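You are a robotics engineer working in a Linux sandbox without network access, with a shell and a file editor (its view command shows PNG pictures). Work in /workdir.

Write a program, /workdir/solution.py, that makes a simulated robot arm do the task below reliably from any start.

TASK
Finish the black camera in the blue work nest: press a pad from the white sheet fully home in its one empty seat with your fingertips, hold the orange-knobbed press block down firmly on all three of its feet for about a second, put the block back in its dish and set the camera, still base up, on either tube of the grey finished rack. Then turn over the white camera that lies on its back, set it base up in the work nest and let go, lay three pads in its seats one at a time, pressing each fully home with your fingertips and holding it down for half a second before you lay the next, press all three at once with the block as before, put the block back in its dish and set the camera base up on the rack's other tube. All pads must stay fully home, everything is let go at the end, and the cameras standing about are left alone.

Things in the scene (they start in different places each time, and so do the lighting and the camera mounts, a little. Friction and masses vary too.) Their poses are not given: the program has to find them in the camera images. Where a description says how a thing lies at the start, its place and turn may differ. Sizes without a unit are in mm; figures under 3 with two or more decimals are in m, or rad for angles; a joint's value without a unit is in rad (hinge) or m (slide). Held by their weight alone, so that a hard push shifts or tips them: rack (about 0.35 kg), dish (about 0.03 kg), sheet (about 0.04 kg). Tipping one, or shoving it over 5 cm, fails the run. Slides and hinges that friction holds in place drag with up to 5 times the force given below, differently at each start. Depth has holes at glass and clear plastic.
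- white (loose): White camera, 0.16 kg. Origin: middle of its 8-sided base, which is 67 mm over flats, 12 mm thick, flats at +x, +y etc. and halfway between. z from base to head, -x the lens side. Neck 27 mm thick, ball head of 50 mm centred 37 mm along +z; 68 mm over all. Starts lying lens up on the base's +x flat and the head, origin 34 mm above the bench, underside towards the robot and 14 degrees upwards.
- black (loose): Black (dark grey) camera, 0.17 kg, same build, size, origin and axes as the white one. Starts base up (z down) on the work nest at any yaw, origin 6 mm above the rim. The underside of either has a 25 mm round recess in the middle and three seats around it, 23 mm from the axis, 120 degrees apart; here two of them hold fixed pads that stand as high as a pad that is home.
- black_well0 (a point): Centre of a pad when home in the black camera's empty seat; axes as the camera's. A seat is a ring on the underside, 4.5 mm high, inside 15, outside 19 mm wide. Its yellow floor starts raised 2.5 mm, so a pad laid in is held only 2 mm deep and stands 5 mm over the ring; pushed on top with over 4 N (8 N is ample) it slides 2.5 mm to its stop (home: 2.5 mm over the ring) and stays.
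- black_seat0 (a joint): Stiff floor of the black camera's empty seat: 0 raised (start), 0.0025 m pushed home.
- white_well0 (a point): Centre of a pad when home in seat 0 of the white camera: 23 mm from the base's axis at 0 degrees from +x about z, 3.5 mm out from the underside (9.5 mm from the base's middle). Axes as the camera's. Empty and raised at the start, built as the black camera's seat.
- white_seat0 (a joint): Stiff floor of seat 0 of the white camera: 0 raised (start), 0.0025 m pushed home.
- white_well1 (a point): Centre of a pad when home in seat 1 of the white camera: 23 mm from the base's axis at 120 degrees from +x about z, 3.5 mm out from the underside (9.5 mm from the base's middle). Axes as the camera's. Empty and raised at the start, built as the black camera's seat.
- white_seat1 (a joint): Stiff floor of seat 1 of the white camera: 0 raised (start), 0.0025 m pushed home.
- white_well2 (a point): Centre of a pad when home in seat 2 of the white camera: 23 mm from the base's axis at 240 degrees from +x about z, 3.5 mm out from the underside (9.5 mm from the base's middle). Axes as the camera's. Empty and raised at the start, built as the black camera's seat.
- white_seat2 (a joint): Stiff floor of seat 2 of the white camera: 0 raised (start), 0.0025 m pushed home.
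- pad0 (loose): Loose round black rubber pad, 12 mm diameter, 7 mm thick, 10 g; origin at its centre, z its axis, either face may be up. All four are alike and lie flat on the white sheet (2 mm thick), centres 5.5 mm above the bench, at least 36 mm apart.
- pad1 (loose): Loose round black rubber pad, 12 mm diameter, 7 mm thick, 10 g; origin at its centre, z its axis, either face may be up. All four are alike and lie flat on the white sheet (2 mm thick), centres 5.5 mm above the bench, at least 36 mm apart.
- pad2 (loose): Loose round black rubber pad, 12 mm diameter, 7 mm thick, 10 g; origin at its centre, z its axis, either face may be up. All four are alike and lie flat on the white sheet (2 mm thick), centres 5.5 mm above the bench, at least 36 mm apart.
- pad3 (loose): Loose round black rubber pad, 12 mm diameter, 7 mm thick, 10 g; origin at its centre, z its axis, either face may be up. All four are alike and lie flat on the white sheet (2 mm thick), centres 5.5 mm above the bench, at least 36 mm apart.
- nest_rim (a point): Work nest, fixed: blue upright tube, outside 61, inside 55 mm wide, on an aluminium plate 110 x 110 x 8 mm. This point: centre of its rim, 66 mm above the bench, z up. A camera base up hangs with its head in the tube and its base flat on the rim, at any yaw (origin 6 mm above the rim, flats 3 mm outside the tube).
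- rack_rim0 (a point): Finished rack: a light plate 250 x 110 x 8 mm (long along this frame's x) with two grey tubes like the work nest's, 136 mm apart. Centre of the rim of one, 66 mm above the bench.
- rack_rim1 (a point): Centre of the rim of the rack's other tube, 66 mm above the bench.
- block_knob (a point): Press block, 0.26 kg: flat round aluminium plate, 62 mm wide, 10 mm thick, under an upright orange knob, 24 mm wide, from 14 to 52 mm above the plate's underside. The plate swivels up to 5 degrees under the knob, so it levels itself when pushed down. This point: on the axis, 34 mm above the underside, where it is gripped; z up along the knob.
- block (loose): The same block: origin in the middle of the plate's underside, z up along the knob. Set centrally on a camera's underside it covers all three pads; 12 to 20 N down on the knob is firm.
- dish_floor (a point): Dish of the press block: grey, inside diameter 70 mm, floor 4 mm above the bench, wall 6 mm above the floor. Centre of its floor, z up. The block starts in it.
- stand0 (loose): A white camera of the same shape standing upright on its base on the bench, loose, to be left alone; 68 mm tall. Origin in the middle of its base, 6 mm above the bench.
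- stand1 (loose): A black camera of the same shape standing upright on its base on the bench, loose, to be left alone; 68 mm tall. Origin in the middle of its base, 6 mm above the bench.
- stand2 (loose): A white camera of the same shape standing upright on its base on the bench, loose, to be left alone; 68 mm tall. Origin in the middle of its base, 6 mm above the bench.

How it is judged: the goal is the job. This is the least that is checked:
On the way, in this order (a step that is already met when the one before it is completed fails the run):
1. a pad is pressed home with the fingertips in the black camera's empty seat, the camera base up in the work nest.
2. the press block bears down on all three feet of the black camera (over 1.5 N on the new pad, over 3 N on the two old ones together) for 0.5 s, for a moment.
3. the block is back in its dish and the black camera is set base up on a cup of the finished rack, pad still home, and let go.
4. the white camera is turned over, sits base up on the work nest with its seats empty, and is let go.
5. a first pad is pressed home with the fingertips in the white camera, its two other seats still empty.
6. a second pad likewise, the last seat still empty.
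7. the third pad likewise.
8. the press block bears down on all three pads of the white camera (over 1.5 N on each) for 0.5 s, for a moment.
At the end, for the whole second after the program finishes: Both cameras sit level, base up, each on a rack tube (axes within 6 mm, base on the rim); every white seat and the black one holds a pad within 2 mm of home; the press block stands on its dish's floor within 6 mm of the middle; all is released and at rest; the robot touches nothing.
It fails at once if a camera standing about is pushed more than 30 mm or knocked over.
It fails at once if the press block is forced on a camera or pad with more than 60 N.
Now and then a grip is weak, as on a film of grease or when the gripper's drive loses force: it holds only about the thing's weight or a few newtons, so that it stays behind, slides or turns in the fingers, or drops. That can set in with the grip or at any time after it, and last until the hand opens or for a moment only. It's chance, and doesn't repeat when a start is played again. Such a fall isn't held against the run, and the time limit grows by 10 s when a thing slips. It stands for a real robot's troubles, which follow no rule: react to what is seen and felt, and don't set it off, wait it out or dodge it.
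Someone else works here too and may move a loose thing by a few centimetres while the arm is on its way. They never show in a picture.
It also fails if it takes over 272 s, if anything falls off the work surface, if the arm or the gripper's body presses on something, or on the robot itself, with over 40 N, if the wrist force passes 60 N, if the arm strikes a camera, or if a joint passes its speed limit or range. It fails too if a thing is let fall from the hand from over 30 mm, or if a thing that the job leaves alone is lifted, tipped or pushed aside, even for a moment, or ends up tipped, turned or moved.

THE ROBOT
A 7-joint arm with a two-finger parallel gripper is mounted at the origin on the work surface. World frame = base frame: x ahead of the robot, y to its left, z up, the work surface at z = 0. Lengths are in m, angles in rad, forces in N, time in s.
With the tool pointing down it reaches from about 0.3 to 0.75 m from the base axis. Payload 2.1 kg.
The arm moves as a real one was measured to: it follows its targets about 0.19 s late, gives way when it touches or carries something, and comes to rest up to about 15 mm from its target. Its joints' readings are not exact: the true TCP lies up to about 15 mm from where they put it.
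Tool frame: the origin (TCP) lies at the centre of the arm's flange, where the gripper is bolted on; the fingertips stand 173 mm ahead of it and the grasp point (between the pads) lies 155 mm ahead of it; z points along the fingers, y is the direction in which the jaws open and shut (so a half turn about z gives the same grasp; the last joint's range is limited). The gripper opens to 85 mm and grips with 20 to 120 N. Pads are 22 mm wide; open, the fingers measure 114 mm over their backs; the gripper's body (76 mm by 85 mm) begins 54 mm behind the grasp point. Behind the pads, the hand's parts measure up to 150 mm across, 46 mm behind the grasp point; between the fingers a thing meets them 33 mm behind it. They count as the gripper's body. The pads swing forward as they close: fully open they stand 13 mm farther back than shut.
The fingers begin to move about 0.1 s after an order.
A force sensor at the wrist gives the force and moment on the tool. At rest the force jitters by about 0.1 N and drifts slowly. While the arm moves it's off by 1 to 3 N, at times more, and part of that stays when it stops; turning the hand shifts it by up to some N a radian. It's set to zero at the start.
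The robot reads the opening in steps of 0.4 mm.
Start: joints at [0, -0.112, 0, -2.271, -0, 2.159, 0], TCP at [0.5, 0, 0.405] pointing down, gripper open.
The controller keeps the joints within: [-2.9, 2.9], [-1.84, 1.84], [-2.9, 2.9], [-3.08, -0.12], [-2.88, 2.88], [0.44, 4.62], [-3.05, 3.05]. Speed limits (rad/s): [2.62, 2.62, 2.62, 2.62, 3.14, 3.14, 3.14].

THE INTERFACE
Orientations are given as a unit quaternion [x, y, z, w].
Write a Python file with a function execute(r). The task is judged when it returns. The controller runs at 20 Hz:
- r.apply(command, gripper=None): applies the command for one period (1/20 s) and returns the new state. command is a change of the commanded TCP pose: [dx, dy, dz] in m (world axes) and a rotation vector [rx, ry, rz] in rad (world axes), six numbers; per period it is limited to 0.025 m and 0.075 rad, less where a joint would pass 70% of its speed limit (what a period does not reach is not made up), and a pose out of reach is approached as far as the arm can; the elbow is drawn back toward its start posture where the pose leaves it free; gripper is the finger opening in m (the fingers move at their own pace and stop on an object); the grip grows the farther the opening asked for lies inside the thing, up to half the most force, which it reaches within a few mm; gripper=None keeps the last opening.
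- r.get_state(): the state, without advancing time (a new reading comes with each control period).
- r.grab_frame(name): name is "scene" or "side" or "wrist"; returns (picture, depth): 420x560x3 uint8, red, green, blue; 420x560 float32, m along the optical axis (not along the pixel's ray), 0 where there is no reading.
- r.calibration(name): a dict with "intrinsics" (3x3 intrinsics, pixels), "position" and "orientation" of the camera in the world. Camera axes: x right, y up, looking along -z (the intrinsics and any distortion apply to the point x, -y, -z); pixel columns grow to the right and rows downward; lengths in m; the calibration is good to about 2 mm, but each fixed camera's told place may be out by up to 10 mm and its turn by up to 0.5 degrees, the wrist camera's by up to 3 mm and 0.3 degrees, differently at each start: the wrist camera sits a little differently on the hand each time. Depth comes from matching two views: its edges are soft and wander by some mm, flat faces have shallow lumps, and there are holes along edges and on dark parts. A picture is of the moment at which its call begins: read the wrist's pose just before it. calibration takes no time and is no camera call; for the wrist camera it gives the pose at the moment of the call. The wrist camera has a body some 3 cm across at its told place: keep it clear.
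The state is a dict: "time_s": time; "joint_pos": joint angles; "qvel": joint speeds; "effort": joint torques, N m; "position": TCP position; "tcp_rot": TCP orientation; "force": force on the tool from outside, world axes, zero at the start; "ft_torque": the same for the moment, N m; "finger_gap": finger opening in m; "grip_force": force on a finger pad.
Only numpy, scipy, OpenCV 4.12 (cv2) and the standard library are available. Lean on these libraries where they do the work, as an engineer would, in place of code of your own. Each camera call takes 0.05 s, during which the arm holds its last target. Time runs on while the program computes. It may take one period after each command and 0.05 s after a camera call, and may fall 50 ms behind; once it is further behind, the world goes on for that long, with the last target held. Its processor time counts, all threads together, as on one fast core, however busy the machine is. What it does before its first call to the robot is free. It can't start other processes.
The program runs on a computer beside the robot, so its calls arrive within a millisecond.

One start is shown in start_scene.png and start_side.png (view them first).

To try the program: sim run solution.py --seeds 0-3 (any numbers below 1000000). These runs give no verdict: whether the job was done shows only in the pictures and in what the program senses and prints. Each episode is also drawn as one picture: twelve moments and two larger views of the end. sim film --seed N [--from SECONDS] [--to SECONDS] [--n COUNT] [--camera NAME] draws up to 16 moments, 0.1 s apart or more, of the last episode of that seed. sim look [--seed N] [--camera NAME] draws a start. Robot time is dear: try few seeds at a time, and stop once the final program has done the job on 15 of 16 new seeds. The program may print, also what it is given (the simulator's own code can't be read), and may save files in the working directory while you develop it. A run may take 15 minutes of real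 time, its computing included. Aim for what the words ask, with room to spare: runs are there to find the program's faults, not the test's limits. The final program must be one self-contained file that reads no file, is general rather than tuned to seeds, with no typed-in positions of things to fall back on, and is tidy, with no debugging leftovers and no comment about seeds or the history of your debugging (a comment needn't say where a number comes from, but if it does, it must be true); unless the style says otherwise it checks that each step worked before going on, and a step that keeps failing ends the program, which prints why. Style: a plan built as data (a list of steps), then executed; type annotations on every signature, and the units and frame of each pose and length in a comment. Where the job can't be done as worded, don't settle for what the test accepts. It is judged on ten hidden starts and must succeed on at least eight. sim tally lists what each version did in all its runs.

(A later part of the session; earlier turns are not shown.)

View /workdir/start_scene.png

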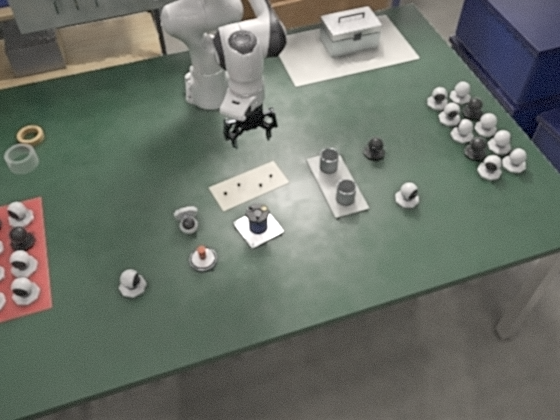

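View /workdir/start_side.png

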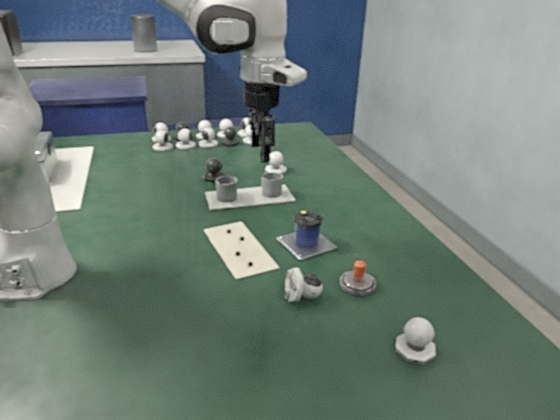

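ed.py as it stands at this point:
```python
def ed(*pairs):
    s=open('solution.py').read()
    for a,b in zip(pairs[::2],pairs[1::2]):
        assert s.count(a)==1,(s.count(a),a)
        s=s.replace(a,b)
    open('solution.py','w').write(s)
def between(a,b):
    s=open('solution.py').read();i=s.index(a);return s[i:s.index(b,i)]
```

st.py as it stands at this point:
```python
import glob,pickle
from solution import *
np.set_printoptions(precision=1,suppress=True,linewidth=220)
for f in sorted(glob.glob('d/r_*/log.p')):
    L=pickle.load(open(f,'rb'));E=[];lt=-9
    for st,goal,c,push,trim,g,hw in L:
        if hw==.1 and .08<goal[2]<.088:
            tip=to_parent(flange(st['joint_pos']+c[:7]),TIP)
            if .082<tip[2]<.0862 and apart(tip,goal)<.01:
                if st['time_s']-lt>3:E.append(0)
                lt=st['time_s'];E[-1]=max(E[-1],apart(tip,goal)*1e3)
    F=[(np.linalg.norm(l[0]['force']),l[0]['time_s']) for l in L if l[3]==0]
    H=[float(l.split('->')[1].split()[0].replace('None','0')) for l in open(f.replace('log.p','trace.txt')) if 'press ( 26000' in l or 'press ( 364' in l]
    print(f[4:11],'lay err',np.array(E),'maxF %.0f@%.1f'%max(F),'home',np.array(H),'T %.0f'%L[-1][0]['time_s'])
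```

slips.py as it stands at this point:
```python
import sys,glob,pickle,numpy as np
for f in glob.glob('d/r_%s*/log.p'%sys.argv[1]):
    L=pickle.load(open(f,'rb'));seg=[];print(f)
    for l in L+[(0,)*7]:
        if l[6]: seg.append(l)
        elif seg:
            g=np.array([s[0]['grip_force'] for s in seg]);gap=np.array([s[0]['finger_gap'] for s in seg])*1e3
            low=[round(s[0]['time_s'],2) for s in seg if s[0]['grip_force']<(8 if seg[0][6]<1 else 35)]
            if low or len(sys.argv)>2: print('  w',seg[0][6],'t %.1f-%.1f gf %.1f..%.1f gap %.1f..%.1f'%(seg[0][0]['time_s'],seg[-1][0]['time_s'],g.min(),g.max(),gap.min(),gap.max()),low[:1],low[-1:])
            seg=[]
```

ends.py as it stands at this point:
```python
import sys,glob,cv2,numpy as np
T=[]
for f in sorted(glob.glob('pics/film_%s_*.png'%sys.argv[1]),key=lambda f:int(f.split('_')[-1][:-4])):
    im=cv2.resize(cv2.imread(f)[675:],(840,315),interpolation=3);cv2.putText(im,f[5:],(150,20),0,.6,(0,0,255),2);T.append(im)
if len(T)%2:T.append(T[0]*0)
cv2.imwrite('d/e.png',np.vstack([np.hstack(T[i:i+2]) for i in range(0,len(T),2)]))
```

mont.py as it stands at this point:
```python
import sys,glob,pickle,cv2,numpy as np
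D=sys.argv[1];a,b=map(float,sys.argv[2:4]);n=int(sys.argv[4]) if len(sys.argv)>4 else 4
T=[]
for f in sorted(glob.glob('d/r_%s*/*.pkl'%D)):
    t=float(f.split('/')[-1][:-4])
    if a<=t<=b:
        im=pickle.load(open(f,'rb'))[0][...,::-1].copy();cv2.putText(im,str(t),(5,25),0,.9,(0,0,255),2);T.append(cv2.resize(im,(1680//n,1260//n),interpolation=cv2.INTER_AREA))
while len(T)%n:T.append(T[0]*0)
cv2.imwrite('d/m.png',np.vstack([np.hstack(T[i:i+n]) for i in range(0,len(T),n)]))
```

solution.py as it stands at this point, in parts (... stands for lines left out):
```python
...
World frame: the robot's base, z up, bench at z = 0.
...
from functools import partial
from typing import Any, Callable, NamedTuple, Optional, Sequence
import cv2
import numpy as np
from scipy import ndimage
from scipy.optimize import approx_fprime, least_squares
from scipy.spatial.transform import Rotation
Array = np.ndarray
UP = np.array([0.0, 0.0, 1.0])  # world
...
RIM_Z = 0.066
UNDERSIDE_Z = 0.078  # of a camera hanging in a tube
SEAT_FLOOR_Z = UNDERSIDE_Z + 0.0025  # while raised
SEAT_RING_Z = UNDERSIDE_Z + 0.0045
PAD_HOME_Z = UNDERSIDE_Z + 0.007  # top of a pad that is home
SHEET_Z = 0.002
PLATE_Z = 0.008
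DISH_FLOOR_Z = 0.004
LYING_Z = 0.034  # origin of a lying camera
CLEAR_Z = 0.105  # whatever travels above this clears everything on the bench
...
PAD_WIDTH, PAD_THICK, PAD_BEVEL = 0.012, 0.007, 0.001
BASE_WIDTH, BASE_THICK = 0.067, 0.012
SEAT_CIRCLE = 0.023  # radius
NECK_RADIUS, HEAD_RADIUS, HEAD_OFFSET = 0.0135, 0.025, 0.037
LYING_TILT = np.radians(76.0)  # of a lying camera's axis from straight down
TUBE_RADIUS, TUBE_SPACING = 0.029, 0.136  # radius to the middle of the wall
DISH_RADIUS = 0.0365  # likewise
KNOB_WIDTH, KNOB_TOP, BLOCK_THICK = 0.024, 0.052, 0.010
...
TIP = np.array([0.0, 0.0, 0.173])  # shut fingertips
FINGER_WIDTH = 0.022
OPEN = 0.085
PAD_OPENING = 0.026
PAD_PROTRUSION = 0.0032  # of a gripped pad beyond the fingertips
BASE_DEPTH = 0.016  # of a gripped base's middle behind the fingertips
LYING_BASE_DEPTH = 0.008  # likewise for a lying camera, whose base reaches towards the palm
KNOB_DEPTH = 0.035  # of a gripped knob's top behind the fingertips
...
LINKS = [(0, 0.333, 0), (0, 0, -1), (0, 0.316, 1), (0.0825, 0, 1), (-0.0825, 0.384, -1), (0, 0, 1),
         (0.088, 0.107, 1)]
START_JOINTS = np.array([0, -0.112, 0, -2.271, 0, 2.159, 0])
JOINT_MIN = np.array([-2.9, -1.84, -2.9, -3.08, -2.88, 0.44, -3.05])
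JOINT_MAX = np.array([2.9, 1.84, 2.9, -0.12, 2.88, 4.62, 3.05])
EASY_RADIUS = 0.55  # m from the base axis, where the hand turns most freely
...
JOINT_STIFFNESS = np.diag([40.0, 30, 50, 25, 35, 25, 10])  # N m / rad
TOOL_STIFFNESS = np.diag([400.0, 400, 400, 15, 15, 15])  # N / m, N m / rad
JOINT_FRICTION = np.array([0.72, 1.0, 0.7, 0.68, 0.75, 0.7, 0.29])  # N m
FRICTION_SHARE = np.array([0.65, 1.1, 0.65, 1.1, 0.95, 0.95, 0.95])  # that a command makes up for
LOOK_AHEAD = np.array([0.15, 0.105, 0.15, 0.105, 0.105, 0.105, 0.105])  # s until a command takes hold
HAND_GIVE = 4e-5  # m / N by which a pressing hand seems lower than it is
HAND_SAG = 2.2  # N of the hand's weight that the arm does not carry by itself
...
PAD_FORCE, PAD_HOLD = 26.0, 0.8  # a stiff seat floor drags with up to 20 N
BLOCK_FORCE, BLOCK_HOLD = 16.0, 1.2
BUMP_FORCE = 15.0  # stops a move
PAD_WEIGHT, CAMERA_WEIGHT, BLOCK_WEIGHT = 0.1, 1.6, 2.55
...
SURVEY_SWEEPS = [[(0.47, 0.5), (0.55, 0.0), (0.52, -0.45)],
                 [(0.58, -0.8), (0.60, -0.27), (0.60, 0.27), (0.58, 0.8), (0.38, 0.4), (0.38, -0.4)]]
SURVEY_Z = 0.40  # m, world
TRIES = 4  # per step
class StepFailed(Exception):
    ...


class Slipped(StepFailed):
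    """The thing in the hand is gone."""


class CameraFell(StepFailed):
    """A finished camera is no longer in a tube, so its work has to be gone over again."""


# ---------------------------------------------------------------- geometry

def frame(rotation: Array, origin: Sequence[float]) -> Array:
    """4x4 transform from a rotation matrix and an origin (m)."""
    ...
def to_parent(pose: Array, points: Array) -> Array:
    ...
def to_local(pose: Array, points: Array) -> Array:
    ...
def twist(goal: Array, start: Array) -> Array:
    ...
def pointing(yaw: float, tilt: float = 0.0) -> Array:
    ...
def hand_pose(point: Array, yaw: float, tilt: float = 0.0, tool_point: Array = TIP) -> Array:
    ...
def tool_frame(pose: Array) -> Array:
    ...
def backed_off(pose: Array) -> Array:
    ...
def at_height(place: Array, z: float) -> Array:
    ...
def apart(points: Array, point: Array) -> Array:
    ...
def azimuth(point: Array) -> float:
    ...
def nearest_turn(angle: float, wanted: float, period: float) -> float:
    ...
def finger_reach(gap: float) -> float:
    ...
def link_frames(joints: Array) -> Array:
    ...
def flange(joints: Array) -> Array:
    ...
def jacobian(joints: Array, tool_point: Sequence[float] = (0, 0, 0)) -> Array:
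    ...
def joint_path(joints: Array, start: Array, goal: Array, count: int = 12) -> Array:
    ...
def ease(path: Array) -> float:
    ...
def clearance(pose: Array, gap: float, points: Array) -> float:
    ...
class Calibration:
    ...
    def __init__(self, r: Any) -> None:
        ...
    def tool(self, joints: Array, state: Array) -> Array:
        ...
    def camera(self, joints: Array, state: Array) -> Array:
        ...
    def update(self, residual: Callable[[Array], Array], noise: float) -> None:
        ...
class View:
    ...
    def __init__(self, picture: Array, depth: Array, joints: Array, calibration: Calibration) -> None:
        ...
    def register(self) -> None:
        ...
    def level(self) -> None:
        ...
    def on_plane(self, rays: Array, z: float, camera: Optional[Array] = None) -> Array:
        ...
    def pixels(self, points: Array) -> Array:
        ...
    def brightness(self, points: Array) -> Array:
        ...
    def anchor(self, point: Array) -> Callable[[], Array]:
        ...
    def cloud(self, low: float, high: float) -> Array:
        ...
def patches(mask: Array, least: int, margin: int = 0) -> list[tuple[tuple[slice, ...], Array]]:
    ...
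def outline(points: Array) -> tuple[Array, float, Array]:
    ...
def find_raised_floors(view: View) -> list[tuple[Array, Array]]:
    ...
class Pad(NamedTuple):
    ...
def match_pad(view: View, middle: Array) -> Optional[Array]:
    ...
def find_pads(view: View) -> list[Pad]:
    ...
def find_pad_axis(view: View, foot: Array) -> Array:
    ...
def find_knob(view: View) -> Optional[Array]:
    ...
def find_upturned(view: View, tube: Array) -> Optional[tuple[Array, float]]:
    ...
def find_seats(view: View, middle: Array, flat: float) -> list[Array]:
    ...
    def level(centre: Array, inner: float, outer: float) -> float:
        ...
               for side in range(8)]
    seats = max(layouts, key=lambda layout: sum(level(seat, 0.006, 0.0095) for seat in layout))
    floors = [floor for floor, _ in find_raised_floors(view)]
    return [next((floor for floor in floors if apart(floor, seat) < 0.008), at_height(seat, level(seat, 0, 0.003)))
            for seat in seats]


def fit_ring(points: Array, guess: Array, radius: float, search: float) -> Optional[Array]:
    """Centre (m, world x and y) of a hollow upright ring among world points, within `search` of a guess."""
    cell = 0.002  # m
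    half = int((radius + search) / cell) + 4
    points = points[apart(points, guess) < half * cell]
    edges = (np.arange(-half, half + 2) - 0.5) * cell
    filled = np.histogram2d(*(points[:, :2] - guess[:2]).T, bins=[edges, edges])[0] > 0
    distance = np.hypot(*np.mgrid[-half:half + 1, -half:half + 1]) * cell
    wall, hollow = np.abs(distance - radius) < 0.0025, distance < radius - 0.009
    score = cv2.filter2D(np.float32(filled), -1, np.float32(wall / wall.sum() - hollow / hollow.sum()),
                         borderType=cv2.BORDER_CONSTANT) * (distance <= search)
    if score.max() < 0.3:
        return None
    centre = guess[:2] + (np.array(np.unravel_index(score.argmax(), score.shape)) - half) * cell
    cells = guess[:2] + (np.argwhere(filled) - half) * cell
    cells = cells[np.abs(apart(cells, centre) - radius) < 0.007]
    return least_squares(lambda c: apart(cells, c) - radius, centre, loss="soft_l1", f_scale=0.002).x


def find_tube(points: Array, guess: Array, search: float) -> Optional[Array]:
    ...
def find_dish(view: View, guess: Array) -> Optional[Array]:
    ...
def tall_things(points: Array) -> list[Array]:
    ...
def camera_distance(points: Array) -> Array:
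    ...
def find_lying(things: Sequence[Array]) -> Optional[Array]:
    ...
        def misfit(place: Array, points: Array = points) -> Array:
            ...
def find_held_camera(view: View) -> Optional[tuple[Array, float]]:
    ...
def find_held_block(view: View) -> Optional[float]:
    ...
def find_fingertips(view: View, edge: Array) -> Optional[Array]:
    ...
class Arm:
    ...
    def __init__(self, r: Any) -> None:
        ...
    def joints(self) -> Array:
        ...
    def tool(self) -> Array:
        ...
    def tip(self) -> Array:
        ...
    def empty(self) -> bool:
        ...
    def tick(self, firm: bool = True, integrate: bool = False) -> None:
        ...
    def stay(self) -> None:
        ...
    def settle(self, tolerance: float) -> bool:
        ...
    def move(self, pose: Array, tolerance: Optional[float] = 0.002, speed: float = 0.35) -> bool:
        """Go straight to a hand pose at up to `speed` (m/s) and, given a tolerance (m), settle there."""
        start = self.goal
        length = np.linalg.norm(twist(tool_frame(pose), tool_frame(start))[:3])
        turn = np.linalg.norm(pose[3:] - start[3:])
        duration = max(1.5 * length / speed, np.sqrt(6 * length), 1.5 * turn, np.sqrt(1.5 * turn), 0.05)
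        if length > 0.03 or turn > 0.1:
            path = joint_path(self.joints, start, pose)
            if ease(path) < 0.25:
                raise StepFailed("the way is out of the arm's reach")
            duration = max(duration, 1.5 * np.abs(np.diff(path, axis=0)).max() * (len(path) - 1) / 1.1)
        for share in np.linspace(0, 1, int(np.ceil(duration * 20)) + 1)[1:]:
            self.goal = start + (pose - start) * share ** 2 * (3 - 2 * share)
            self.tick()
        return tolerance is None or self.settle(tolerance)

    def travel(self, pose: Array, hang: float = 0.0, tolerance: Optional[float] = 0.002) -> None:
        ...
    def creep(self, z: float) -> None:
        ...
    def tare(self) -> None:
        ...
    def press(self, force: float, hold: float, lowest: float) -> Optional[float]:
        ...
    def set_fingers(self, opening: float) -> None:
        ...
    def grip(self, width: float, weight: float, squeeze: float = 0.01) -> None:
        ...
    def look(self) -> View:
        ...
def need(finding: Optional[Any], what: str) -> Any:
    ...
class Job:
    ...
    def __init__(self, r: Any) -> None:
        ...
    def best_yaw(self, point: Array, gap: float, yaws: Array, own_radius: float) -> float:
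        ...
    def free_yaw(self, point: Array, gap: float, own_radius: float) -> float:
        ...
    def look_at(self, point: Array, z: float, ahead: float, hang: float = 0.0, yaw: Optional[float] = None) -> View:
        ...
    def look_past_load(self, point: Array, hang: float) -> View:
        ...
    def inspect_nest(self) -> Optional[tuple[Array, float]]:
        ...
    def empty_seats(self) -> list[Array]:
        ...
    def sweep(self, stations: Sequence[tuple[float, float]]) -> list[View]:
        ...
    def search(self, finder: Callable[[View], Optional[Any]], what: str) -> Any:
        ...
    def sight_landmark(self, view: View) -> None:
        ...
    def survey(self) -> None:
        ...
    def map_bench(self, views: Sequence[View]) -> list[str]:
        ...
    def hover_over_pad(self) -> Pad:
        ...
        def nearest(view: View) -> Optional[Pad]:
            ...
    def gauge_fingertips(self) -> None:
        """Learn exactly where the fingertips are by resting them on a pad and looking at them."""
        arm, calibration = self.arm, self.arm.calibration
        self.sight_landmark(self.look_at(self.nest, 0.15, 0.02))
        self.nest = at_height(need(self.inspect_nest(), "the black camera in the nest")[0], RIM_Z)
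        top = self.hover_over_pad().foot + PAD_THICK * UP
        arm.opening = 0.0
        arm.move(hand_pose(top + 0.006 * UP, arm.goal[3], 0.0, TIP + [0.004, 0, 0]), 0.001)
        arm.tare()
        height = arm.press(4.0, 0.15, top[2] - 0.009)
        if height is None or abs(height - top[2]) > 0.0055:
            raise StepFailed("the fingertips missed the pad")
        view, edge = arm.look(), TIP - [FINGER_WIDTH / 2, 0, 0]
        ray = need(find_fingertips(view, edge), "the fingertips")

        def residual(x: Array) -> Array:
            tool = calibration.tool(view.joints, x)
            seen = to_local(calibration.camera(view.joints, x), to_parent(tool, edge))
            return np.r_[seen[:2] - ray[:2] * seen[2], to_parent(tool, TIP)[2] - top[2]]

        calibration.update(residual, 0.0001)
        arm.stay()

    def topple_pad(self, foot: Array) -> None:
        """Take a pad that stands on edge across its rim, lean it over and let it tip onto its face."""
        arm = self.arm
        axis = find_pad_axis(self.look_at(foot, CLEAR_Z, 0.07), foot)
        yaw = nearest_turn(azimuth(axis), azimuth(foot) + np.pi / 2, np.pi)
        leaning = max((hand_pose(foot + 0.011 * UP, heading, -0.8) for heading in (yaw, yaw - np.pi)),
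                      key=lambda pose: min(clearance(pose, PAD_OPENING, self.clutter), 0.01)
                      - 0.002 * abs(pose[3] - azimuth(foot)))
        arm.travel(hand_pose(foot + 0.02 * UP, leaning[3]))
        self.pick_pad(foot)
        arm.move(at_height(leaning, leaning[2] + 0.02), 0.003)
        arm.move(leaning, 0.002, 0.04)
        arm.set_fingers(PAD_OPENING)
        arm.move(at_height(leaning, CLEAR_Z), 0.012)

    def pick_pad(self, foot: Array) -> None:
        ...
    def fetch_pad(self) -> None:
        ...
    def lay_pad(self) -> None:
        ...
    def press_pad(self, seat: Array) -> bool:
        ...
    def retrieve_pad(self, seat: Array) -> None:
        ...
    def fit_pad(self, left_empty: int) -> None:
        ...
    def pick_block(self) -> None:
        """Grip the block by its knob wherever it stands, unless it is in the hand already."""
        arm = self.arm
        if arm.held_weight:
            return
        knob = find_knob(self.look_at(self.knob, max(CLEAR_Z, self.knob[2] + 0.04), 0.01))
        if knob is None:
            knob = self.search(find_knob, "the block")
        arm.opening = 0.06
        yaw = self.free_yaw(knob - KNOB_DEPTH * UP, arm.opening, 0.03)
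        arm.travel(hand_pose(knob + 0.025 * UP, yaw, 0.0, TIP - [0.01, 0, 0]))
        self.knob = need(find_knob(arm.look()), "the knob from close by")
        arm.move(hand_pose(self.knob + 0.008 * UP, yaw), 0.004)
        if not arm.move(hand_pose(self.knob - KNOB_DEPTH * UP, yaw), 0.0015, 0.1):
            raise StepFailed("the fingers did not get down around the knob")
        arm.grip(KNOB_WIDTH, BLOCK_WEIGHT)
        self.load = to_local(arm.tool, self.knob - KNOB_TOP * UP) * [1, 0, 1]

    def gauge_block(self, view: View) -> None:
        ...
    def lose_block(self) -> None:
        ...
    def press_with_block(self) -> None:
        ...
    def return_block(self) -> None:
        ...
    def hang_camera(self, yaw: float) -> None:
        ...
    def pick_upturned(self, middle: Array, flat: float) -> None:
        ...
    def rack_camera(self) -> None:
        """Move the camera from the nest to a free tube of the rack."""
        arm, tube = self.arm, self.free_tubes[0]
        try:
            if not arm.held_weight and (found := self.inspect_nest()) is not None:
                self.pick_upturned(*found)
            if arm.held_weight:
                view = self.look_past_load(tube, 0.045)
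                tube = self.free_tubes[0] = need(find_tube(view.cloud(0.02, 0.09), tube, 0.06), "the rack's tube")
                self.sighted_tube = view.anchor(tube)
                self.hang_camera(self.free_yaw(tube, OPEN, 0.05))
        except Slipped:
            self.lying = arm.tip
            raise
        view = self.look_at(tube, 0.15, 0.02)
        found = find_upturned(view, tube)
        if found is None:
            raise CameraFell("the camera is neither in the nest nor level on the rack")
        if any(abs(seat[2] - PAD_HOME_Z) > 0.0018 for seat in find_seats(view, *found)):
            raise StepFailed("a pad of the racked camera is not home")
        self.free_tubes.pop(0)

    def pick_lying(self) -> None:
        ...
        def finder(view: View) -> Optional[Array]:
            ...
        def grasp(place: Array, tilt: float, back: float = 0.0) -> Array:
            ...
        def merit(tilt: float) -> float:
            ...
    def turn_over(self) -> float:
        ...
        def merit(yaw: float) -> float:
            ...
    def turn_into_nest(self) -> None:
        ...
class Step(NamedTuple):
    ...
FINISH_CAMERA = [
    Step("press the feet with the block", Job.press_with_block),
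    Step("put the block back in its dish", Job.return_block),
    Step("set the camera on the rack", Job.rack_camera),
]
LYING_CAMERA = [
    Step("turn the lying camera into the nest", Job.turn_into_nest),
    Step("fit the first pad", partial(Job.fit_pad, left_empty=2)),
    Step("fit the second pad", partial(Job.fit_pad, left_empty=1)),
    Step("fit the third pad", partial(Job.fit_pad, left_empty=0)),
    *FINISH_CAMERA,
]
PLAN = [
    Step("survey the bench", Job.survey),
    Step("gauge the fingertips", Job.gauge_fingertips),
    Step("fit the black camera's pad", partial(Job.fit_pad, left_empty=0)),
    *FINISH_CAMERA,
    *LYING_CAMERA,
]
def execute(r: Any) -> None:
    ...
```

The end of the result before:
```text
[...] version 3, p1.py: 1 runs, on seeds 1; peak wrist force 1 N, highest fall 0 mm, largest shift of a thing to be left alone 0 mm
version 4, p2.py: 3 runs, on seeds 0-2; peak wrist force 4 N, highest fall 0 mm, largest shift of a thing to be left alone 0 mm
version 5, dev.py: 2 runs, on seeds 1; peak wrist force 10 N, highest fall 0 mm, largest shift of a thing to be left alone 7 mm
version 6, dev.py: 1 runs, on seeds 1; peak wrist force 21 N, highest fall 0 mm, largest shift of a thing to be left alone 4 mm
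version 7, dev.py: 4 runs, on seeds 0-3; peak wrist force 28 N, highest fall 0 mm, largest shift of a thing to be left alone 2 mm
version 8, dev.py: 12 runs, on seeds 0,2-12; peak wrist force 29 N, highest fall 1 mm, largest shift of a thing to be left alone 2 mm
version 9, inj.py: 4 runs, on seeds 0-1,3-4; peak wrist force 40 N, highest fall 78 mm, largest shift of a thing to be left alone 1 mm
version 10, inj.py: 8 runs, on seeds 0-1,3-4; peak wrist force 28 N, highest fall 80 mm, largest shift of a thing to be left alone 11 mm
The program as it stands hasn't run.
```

```bash
cd /workdir && python3 - <<'E'
from ed import *
ed(between('        axis = find_pad_axis(self.look_at(foot','        arm.travel(hand_pose(foot + 0.02 * UP, leaning[3]))'),
'''        arm.opening = 0.0
        axis = find_pad_axis(self.look_at(foot, CLEAR_Z, 0.07), foot)
        yaw = nearest_turn(azimuth(axis), azimuth(foot), np.pi)
        leaning = max((hand_pose(foot + 0.011 * UP, yaw, tilt) for tilt in (-0.8, 0.8)),
                      key=lambda pose: min(clearance(pose, PAD_OPENING, self.clutter) / 0.01, 0.6,
                                           ease(joint_path(arm.joints, arm.goal, pose))))
        arm.opening = PAD_OPENING
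''',
'arm.travel(hand_pose(foot + 0.02 * UP, leaning[3]))','arm.travel(hand_pose(foot + 0.02 * UP, yaw))',
'"""A finished camera is no longer in a tube, so its work has to be gone over again."""',
'"""A finished camera has left its tube or lost a pad, so its work has to be gone over again."""',
'''            if not arm.held_weight and (found := self.inspect_nest()) is not None:
                self.pick_upturned(*found)
''','''            if not arm.held_weight and (found := self.inspect_nest()) is not None:
                if not all(map(is_home, self.seats)):
                    self.open_seat = next((seat for seat in self.seats if seat[2] > PAD_HOME_Z and not is_home(seat)),
                                          None)
                    raise CameraFell("a pad has come out of its seat")
                self.pick_upturned(*found)
''',
'''        if any(abs(seat[2] - PAD_HOME_Z) > 0.0018 for seat in find_seats(view, *found)):
''','''        if not all(map(is_home, find_seats(view, *found))):
''',
'''def fit_ring(''','''def is_home(seat: Array) -> bool:
    """Whether a seat (m, world, as find_seats gives it) holds a pad that is home."""
    return bool(abs(seat[2] - PAD_HOME_Z) < 0.0018)


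def fit_ring(''',
'''            if ease(path) < 0.25:
''','''            if ease(path) < min(0.25, 0.9 * ease(path[:2])):
''')
E
sed -i 's/if ease(path) < min(0.25, 0.9 \* ease(path\[:2\])):/if ease(path) < 0.25:/' solution.py
python3 - <<'E'
import ast,re
s=open('/workdir/solution.py').read();t=ast.parse(s)
for n in ast.walk(t):
    if isinstance(n,ast.FunctionDef):
        if n.returns is None or any(a.annotation is None and a.arg!='self' for a in n.args.args): print('ann',n.name)
        if not ast.get_docstring(n): print('nodoc',n.name,n.lineno)
        if len(re.findall(r'\b'+n.name+r'\b',s))<2: print('unused',n.name)
for c in set(re.findall(r'\b[A-Z][A-Z_]+\b',s)):
    if len(re.findall(r'\b'+c+r'\b',s))<2: print('once',c)
print(max(map(len,s.splitlines())))
E
rm -rf d/r_*; time sim run dev.py --seeds 20-23; python3 st.py; python3 slips.py ""; for f in d/r_*/trace.txt; do grep find_seats $f | tail -1; done
```

```text
unused execute
nodoc __init__ 230
nodoc __init__ 262
nodoc __init__ 610
nodoc __init__ 819
nodoc misfit 540
nodoc nearest 948
nodoc residual 991
nodoc finder 1241
nodoc grasp 1251
nodoc merit 1255
nodoc merit 1281
once BORDER_CONSTANT
once MORPH_CLOSE
once ZYX
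once INTER_LINEAR
once MORPH_TOPHAT
once BORDER_REPLICATE
118
seed 20: ran (195.25 s, 0.4 s of it while the program computed)
  peaks (forces smoothed over 0.04 s; joint_speed as a share of its limit): {'wrist_N': 28.11, 'joint_speed': 0.34}; upsets: ['rack was moved 26 mm at 9.1 s']
  printed:
    d/r_1412876
    Job finished.
seed 21: ran (186.52 s, 0.42 s of it while the program computed)
  peaks (forces smoothed over 0.04 s; joint_speed as a share of its limit): {'wrist_N': 28.07, 'joint_speed': 0.33}
  printed:
    d/r_1413896
    Job finished.
seed 22: ran (191.86 s, 0.46 s of it while the program computed)
  peaks (forces smoothed over 0.04 s; joint_speed as a share of its limit): {'wrist_N': 27.61, 'joint_speed': 0.34}
  printed:
    d/r_1402232
    Job finished.
seed 23: ran (191.88 s, 0.38 s of it while the program computed)
  peaks (forces smoothed over 0.04 s; joint_speed as a share of its limit): {'wrist_N': 27.66, 'joint_speed': 0.35}; upsets: ['rack was moved 27 mm at 56.5 s']
  printed:
    d/r_1386413
    Job finished.
seed 20 drawn, picture: /workdir/pics/film_42_20.png
seed 21 drawn, picture: /workdir/pics/film_42_21.png
seed 22 drawn, picture: /workdir/pics/film_42_22.png
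seed 23 drawn, picture: /workdir/pics/film_42_23.png
4 run
1386413 lay err [0.6 0.2 0.4 0.4] maxF 12@29.3 home [84.8 84.9 84.9 84.9] T 190
1402232 lay err [0.3 0.3 0.4 0.4] maxF 12@131.8 home [84.7 84.7 84.6 84.7] T 190
1412876 lay err [0.3 0.3 0.9 0.5] maxF 12@27.0 home [84.8 84.7 84.7 84.6] T 194
1413896 lay err [0.4 0.5 0.3 0.5] maxF 12@26.2 home [84.8 84.8 84.8 84.8] T 185
d/r_1386413/log.p
d/r_1402232/log.p
d/r_1413896/log.p
d/r_1412876/log.p
190.41 find_seats ( [484. 405.  78.] 680.6784082777884) -> ([469.6 422.9  84.7] [475.8 383.6  84.7] [506.7 408.6  84.9]) dt 0.00 
190.38 find_seats ( [494.7 363.6  78. ] 628.3185307179587) -> ([517.5 360.   84.8] [486.5 385.   84.7] [480.3 345.7  84.5]) dt 0.00 
193.78 find_seats ( [506.7 257.7  78. ] 174.53292519943295) -> ([529.4 261.6  84.6] [491.9 275.3  84.5] [498.9 236.   84.8]) dt 0.00 
185.04 find_seats ( [413.1 237.9  78. ] 506.1454830783556) -> ([435.3 231.6  84.9] [407.6 260.3  84.6] [396.6 222.   84.6]) dt 0.00 

real	3m32.383s
user	0m0.018s
sys	0m0.011s
```

```bash
cd /workdir && python3 ends.py 42; sim tally | tail -4; rm -rf d/r_*; time sim run inj.py --seeds 1,3,4 2>&1 | head -80
```

View /workdir/d/e.png

```text
version 9, inj.py: 4 runs, on seeds 0-1,3-4; peak wrist force 40 N, highest fall 78 mm, largest shift of a thing to be left alone 1 mm
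version 10, inj.py: 8 runs, on seeds 0-1,3-4; peak wrist force 28 N, highest fall 80 mm, largest shift of a thing to be left alone 11 mm
version 11, dev.py: 4 runs, on seeds 20-23; peak wrist force 28 N, highest fall 0 mm, largest shift of a thing to be left alone 2 mm
The program as it stands hasn't run.
seed 1: ran (251.09 s, 0.54 s of it while the program computed)
  peaks (forces smoothed over 0.04 s; joint_speed as a share of its limit): {'wrist_N': 28.04, 'joint_speed': 0.46}
  printed:
    d/r_1370464
    INJECT 19.1667 0.1 [467.9 -58.1 107.4]
     19.8 s  failed to fit the black camera's pad: it slipped out of the fingers
     36.4 s  failed to fit the black camera's pad: the pad stands on edge
    INJECT 101.7667 1.6 [517.4  70.4  78.1]
    102.4 s  failed to set the camera on the rack: it slipped out of the fingers
    Job finished.
seed 3: ran (243.36 s, 0.51 s of it while the program computed)
  peaks (forces smoothed over 0.04 s; joint_speed as a share of its limit): {'wrist_N': 28.0, 'joint_speed': 0.35}; upsets: ['rack was moved 25 mm at 10.7 s']
  printed:
    d/r_1396038
    INJECT 115.15 0.1 [442.5  60.  104.5]
    115.8 s  failed to fit the first pad: it slipped out of the fingers
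    INJECT 178.6 2.55 [ 644.4 -217.   130.2]
    179.9 s  failed to put the block back in its dish: it slipped out of the fingers
    200.4 s  failed to put the block back in its dish: could not see the block anywhere on the bench
    221.2 s  failed to put the block back in its dish: could not see the block anywhere on the bench
    241.8 s  failed to put the block back in its dish: could not see the block anywhere on the bench
    Stopping: could not put the block back in its dish in 4 tries.
seed 4: ran (170.74 s, 0.49 s of it while the program computed)
  peaks (forces smoothed over 0.04 s; joint_speed as a share of its limit): {'wrist_N': 39.89, 'joint_speed': 0.35}
  printed:
    d/r_1399102
     58.5 s  failed to set the camera on the rack: it slipped out of the fingers
    INJECT 92.9333 1.6 [549.1 -39.1 156.1]
     93.6 s  failed to turn the lying camera into the nest: it slipped out of the fingers
    INJECT 118.5333 0.1 [426.6 -51.6  71.2]
    119.2 s  failed to fit the second pad: it slipped out of the fingers
    138.5 s  failed to fit the second pad: the pad stands on edge
    152.7 s  failed to fit the second pad: the hand ran into something
    169.3 s  failed to fit the second pad: the pad did not go home
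    Stopping: could not fit the second pad in 4 tries.
seed 1 drawn, picture: /workdir/pics/film_45_1.png
seed 3 drawn, picture: /workdir/pics/film_45_3.png
seed 4 drawn, picture: /workdir/pics/film_45_4.png
3 run

real	4m48.274s
user	0m0.012s
sys	0m0.018s
```

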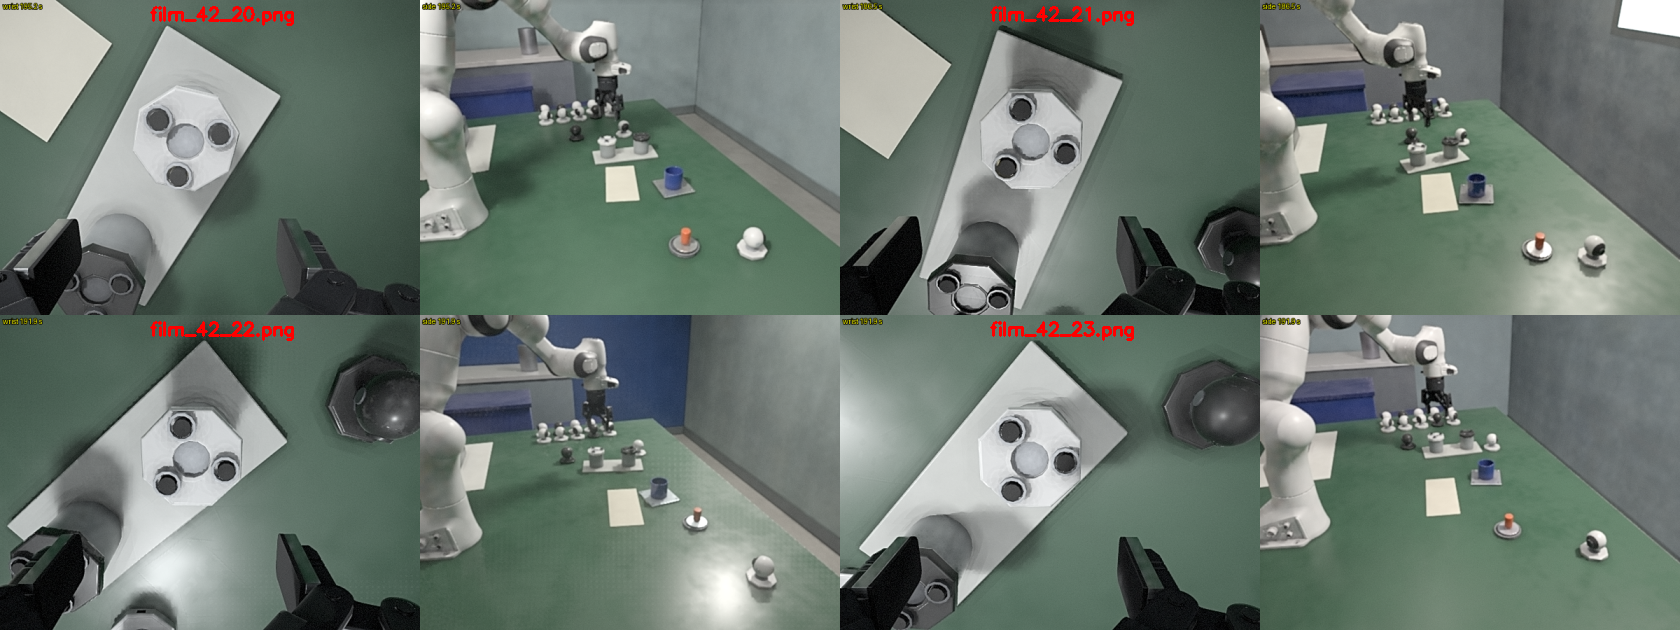

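```bash
cd /workdir && awk '$1>55 && $1<62 || $1>118' d/r_1399102/trace.txt | grep -v ' look ' | cut -c1-210; echo; awk '$1>19 && $1<55' d/r_1370464/trace.txt | grep -E 'find_pad|set_fing|##' | cut -c1-260; python3 mont.py 1399102 119 170
```

View /workdir/d/m.png

```text
55.58 settle ( 3.0) -> True dt 0.25 tip [551.7 -30.1  77.4] err [-1.  -0.1 -2. ] gap 84.8 gf 0 F [0.4 0.4 0.3] yt [-1.  0.]
56.58 settle ( 1.0) -> True dt 0.40 tip [552.6 -30.4  49.1] err [-0.  -0.4 -0.3] gap 84.8 gf 0 F [ 0.6  0.1 -0.1] yt [-1.  0.]
56.92 set_fingers ( 70.0) -> None dt 0.35 tip [552.6 -30.4  49.1] err [-0.  -0.4 -0.3] gap 69.9 gf 0 F [ 0.7 -0.2 -0.3] yt [-1.  0.]
57.67 set_fingers ( 57.0) -> None dt 0.35 tip [552.9 -30.1  49.8] err [ 0.3 -0.1  0.4] gap 66.7 gf 4 F [ 0.4  0.3 -0.4] yt [-1.  0.]
58.52 ##  58.5 s  failed to set the camera on the rack: it slipped out of the fingers
58.92 settle ( 12.0) -> True dt 0.10 tip [554.5 -29.5 100. ] err [ 0.1  0.1 -5. ] gap 57.2 gf 0 F [0.3 0.2 0. ] yt [-1.  0.]
59.92 settle ( 2.0) -> True dt 0.45 tip [572.6 -30.1 149.6] err [ 0.6  1.3 -0.4] gap 57.2 gf 0 F [0.5 0.2 0.2] yt [-3.1  0. ]
59.98 find_upturned ( [552.  -30.4  66. ]) -> ([552.6 -32.   78. ] 750.4915783575617) dt 0.00 
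59.98 find_raised_floors () -> () dt 0.00 
59.98 find_seats ( [552.6 -32.   78. ] 750.4915783575617) -> ([535.8 -47.6  85. ] [574.6 -38.7  84.5] [547.4  -9.5  84.6]) dt 0.00 
61.02 settle ( 3.0) -> True dt 0.30 tip [552.3 -30.9  78. ] err [-0.3  1.  -1.3] gap 84.8 gf 0 F [ 0.5  0.2 -0.1] yt [-2.  0.]
118.53 ## INJECT 118.5333 0.1 [426.6 -51.6  71.2]
118.88 settle ( 12.0) -> True dt 0.25 tip [430.2 -52.1 108.1] err [ 3.7 -0.1  3.1] gap 24.9 gf 0 F [0.1 0.4 0.2] yt [-6.9  0. ]
119.18 ## 119.2 s  failed to fit the second pad: it slipped out of the fingers
119.83 settle ( 2.0) -> True dt 0.50 tip [434.  -51.3 104.7] err [ 0.8 -0.  -0.3] gap 8.9 gf 0 F [0.4 0.6 0.2] yt [-6.7  0. ]
119.88 find_pads () -> (([422.3 -98.2   2. ] 6.94328872486949) ([442.  -45.6   2. ] 11.080671101808548)) dt 0.00 
121.13 settle ( 2.0) -> True dt 0.50 tip [452.  -47.6  31.9] err [ 0.1 -0.9 -0.1] gap 25.9 gf 0 F [0.6 0.5 0. ] yt [-5.9  0. ]
121.18 find_pads () -> (([422.1 -98.1   2. ] 6.987323518842459) ([442.  -45.7   2. ] 11.28561794757843)) dt 0.00 
122.18 settle ( 12.0) -> True dt 0.25 tip [455.1 -47.5 107.7] err [ 3.2 -0.9  2.7] gap 0.0 gf 0 F [0.2 0.4 0.8] yt [-5.9  0. ]
123.13 settle ( 2.0) -> True dt 0.30 tip [511.5 -53.4 104.1] err [-0.2 -0.4 -0.9] gap 0.0 gf 0 F [-0.3  0.1 -0.6] yt [-5.9  0. ]
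123.18 find_pad_axis ( [442.  -45.7   2. ]) -> [-907.9 -419.1    0. ] dt 0.00 
124.23 settle ( 12.0) -> True dt 0.10 tip [445.2 -46.4 103.8] err [ 3.2 -0.7 -1.2] gap 25.9 gf 0 F [ 0.2 -1.   0.4] yt [24.8  0. ]
125.48 settle ( 2.0) -> True dt 0.50 tip [442.2 -46.2  22. ] err [ 0.2 -0.5 -0. ] gap 25.9 gf 0 F [ 0.6 -0.1  0.1] yt [24.8  0. ]
126.08 settle ( 2.0) -> True dt 0.35 tip [441.5 -46.2  11.6] err [-0.5 -0.5 -0.4] gap 25.9 gf 0 F [ 1.  -0.4  0.2] yt [24.8  0. ]
127.13 settle ( 0.6) -> True dt 0.60 tip [442.  -46.3   5.1] err [ 0.  -0.6 -0.1] gap 25.9 gf 0 F [ 0.8 -0.5 -0.4] yt [24.8  0. ]
127.48 set_fingers ( 9.000000000000002) -> None dt 0.35 tip [442.  -46.3   5.2] err [ 0.  -0.5 -0. ] gap 9.6 gf 21 F [ 1.  -0.8 -0.1] yt [24.8  0. ]
129.63 settle ( 3.0) -> True dt 0.25 tip [441.6 -43.9  31.1] err [-0.4  1.8 -1.9] gap 9.6 gf 21 F [1.8 0.7 0.3] yt [ 24.8 -45.8]
132.63 settle ( 2.0) -> False dt 2.25 tip [442.4 -46.5  27.3] err [ 0.4 -0.8 14.3] gap 9.6 gf 21 F [-1.5 -1.  12.8] yt [ 24.8 -45.8]
132.98 set_fingers ( 26.0) -> None dt 0.35 tip [441.4 -46.4  26.7] err [-0.6 -0.7 13.7] gap 25.9 gf 0 F [-0.3 -1.2  9.2] yt [ 24.8 -45.8]
133.98 settle ( 12.0) -> True dt 0.25 tip [446.3 -45.1 105. ] err [ 4.3  0.6 -0. ] gap 25.9 gf 0 F [1.7 0.1 0.6] yt [ 24.8 -45.8]
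136.63 settle ( 2.0) -> True dt 1.10 tip [441.7 -45.4 104.2] err [-0.2  0.3 -0.8] gap 25.9 gf 0 F [ 0.   0.3 -0.2] yt [-5.9  0. ]
136.68 find_pads () -> (([422.1 -98.6   2. ] 6.751485168933868) ([455.7 -37.7   2. ] 11.15993782877922)) dt 0.00 
137.28 settle ( 12.0) -> True dt 0.15 tip [464.6 -37.6 104.6] err [-1.1  0.9 -0.4] gap 25.9 gf 0 F [ 0.1 -0.1 -0.2] yt [-4.7  0. ]
138.43 settle ( 2.0) -> True dt 0.45 tip [466.4 -38.   31.3] err [ 0.7  0.4 -0.7] gap 25.9 gf 0 F [0.2 0.2 0.2] yt [-4.7  0. ]
138.48 find_pads () -> (([421.9 -98.3   2. ] 7.072089705616236) ([455.4 -37.6   2. ] 11.089305393397808)) dt 0.00 
138.48 ## 138.5 s  failed to fit the second pad: the pad stands on edge
139.43 settle ( 12.0) -> True dt 0.20 tip [468.6 -37.9 107.3] err [2.9 0.6 2.3] gap 25.9 gf 0 F [-0.   0.2  1.3] yt [-4.7  0. ]
140.18 settle ( 2.0) -> True dt 0.50 tip [455.8 -37.4 104.4] err [ 0.4  0.2 -0.6] gap 25.9 gf 0 F [0.6 0.1 0.1] yt [-4.7  0. ]
140.23 find_pads () -> (([422.  -98.5   2. ] 6.951748859137297) ([455.2 -37.7   2. ] 10.891379788517952)) dt 0.00 
141.48 settle ( 2.0) -> True dt 0.50 tip [465.6 -38.1  31.8] err [ 0.4  0.3 -0.2] gap 25.9 gf 0 F [ 0.2 -0.1 -0.1] yt [-4.7  0. ]
141.53 find_pads () -> (([421.9 -98.3   2. ] 7.032343186438084) ([455.6 -37.5   2. ] 11.066826060414314)) dt 0.00 
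142.48 settle ( 12.0) -> True dt 0.20 tip [468.1 -37.8 107.8] err [2.9 0.7 2.8] gap 0.0 gf 0 F [-0.1  0.3  1.2] yt [-4.7  0. ]
143.48 settle ( 2.0) -> True dt 0.35 tip [525.3 -43.  103.9] err [-0.1  0.2 -1.1] gap 0.0 gf 0 F [0.7 0.3 0.4] yt [-4.7  0. ]
143.53 find_pad_axis ( [455.6 -37.5   2. ]) -> [-782.8 -622.3    0. ] dt 0.00 
144.83 settle ( 12.0) -> True dt 0.10 tip [456.9 -37.2 104.3] err [ 1.4  0.3 -0.7] gap 25.9 gf 0 F [ 0.7 -0.4  0.4] yt [38.5  0. ]
146.13 settle ( 2.0) -> True dt 0.55 tip [456.  -37.2  22. ] err [0.4 0.3 0. ] gap 25.9 gf 0 F [1.2 0.  0.6] yt [38.5  0. ]
146.83 settle ( 2.0) -> True dt 0.45 tip [456.  -37.3  11.9] err [ 0.4  0.2 -0.1] gap 25.9 gf 0 F [ 1.2  0.2 -0.4] yt [38.5  0. ]
147.63 settle ( 0.6) -> True dt 0.35 tip [455.6 -37.3   5.3] err [0.  0.2 0.1] gap 25.9 gf 0 F [ 1.1 -0.  -0.2] yt [38.5  0. ]
147.98 set_fingers ( 9.000000000000002) -> None dt 0.35 tip [455.7 -37.3   5.3] err [0.2 0.1 0.1] gap 9.6 gf 21 F [ 1.2 -0.3  0.6] yt [38.5  0. ]
151.98 settle ( 3.0) -> False dt 2.25 tip [450.5 -39.9  37.2] err [-5.1 -2.4  4.2] gap 9.6 gf 21 F [-5.3 -1.7  8.2] yt [ 38.5 -45.8]
152.68 ## 152.7 s  failed to fit the second pad: the hand ran into something
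153.58 settle ( 12.0) -> True dt 0.25 tip [457.3 -38.5 105.5] err [6.8 1.3 0.5] gap 9.6 gf 21 F [1.8 0.1 1.2] yt [ 38.5 -45.8]
156.13 settle ( 2.0) -> True dt 0.90 tip [555.7 -48.9 104.1] err [ 1.4  0.1 -0.9] gap 9.6 gf 21 F [0.1 0.4 0.1] yt [-3.1  0. ]
156.18 find_raised_floors () -> (([544.8  -8.7  80.5] [ 145.2   67.8 1000. ]) ([544.5 -48.6  80.5] [ -76.6   73.6 1000. ])) dt 0.00 
158.18 settle ( 0.6) -> True dt 1.40 tip [545.  -48.4  89.5] err [ 0.4  0.3 -0.3] gap 9.6 gf 21 F [ 0.3  0.4 -0.2] yt [-3.1  0. ]
159.23 creep ( 83.78271039572248) -> None dt 1.05 tip [545.7 -48.3  84.1] err [1.  0.4 0.3] gap 9.6 gf 21 F [ 0.7  0.6 -0.2] yt [-3.1  0. ]
159.53 set_fingers ( 20.0) -> None dt 0.30 tip [545.7 -48.2  84.1] err [1.  0.4 0.3] gap 19.9 gf 0 F [ 0.   0.3 -0.2] yt [-3.1  0. ]
160.18 settle ( 2.0) -> True dt 0.40 tip [546.3 -48.9  93.9] err [ 1.6 -0.3 -0.1] gap 19.9 gf 0 F [-0.1  0.3  0.4] yt [-3.1  0. ]
160.53 set_fingers ( 0.0) -> None dt 0.35 tip [546.1 -47.9  93.6] err [ 1.4  0.7 -0.4] gap 0.0 gf 0 F [0.4 0.3 0.2] yt [-3.1  0. ]
162.93 settle ( 1.0) -> False dt 2.25 tip [545.5 -48.6  92.4] err [1.  0.  1.9] gap 0.0 gf 1 F [0.5 0.4 3.2] yt [-3.1  0. ]
165.33 press ( 26000.0 800.0 73.0) -> 88.73603386897123 dt 2.20 tip [544.2 -48.4  88.6] err [ 0.8 -0.1  1. ] gap 0.0 gf 8 F [-0.3  0.4 16.2] yt [-3.1  0. ]
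167.53 press ( 36400.0 800.0 73.0) -> 88.41811568172707 dt 2.20 tip [544.3 -48.3  88.2] err [ 0.9 -0.1  1.3] gap 0.0 gf 10 F [-0.9  0.7 20.3] yt [-3.1  0. ]
167.98 settle ( 12.0) -> True dt 0.10 tip [543.  -47.8  97.3] err [-0.4  0.4 -7.7] gap 0.0 gf 0 F [ 0.3  0.6 -0.2] yt [-3.1  0. ]
169.23 settle ( 2.0) -> True dt 0.65 tip [572.8 -32.6 148.6] err [-0.6 -1.1 -1.4] gap 0.0 gf 0 F [ 0.3  0.5 -0.1] yt [-3.1  0. ]
169.28 find_upturned ( [553.4 -30.4  66. ]) -> ([556.4 -28.7  78. ] 244.34609527920614) dt 0.00 
169.28 find_raised_floors () -> (([544.7  -8.4  80.5] [  39.3  -81.2 1000. ])) dt 0.00 
169.28 find_seats ( [556.4 -28.7  78. ] 244.34609527920614) -> ([544.6 -48.4  89.1] [579.4 -29.1  84.8] [544.7  -8.4  80.5]) dt 0.00 
169.28 ## 169.3 s  failed to fit the second pad: the pad did not go home
169.28 ## Stopping: could not fit the second pad in 4 tries.

19.17 ## INJECT 19.1667 0.1 [467.9 -58.1 107.4]
19.82 ##  19.8 s  failed to fit the black camera's pad: it slipped out of the fingers
20.52 find_pads () -> (([452.3 -62.8   2. ] 11.1257154494524) ([ 466.3 -110.2    2. ] 7.054509595036507) ([509.7  91.6  78. ] 7.3827579617500305)) dt 0.00 
22.62 find_pads () -> (([ 429.9 -145.6    2. ] 6.904887966811657) ([452.7 -62.2   2. ] 11.34362444281578)) dt 0.00 
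24.62 find_pad_axis ( [452.7 -62.2   2. ]) -> [-984.1  177.7    0. ] dt 0.00 
28.47 set_fingers ( 9.000000000000002) -> None dt 0.35 tip [452.8 -62.7   5.3] err [ 0.1 -0.4  0.1] gap 9.2 gf 14 F [ 0.4 -0.   0.2] yt [-10.2   0. ]
32.02 set_fingers ( 26.0) -> None dt 0.35 tip [452.4 -63.   12.8] err [-0.3 -0.7 -0.2] gap 25.9 gf 0 F [ 0.2  0.4 -1.4] yt [-10.2 -45.8]
35.02 find_pads () -> (([ 430.1 -145.4    2. ] 6.886783055961132) ([452.9 -63.1   2. ] 10.775639675557613) ([ 466.3 -109.9    2. ] 6.929125636816025)) dt 0.00 
36.37 find_pads () -> (([ 429.8 -145.5    2. ] 6.991842295974493) ([453.  -63.1   2. ] 10.968288406729698)) dt 0.00 
36.37 ##  36.4 s  failed to fit the black camera's pad: the pad stands on edge
38.02 find_pads () -> (([ 430.  -145.4    2. ] 7.043886464089155) ([452.6 -63.2   2. ] 10.8870267868042) ([ 466.3 -109.9    2. ] 6.939352490007877)) dt 0.00 
39.37 find_pads () -> (([ 429.9 -145.5    2. ] 6.891624070703983) ([453.  -63.2   2. ] 10.83802618086338)) dt 0.00 
41.42 find_pad_axis ( [453.  -63.2   2. ]) -> [-944.9 -327.2    0. ] dt 0.00 
45.67 set_fingers ( 9.000000000000002) -> None dt 0.35 tip [453.  -63.5   5.2] err [ 0.  -0.2  0. ] gap 9.6 gf 21 F [0.7 0.4 0.6] yt [19.1  0. ]
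53.42 set_fingers ( 26.0) -> None dt 0.35 tip [452.  -61.2  11.5] err [-1.   2.  -1.5] gap 25.9 gf 0 F [-1.4  0.2  0.8] yt [19.1 45.8]
```

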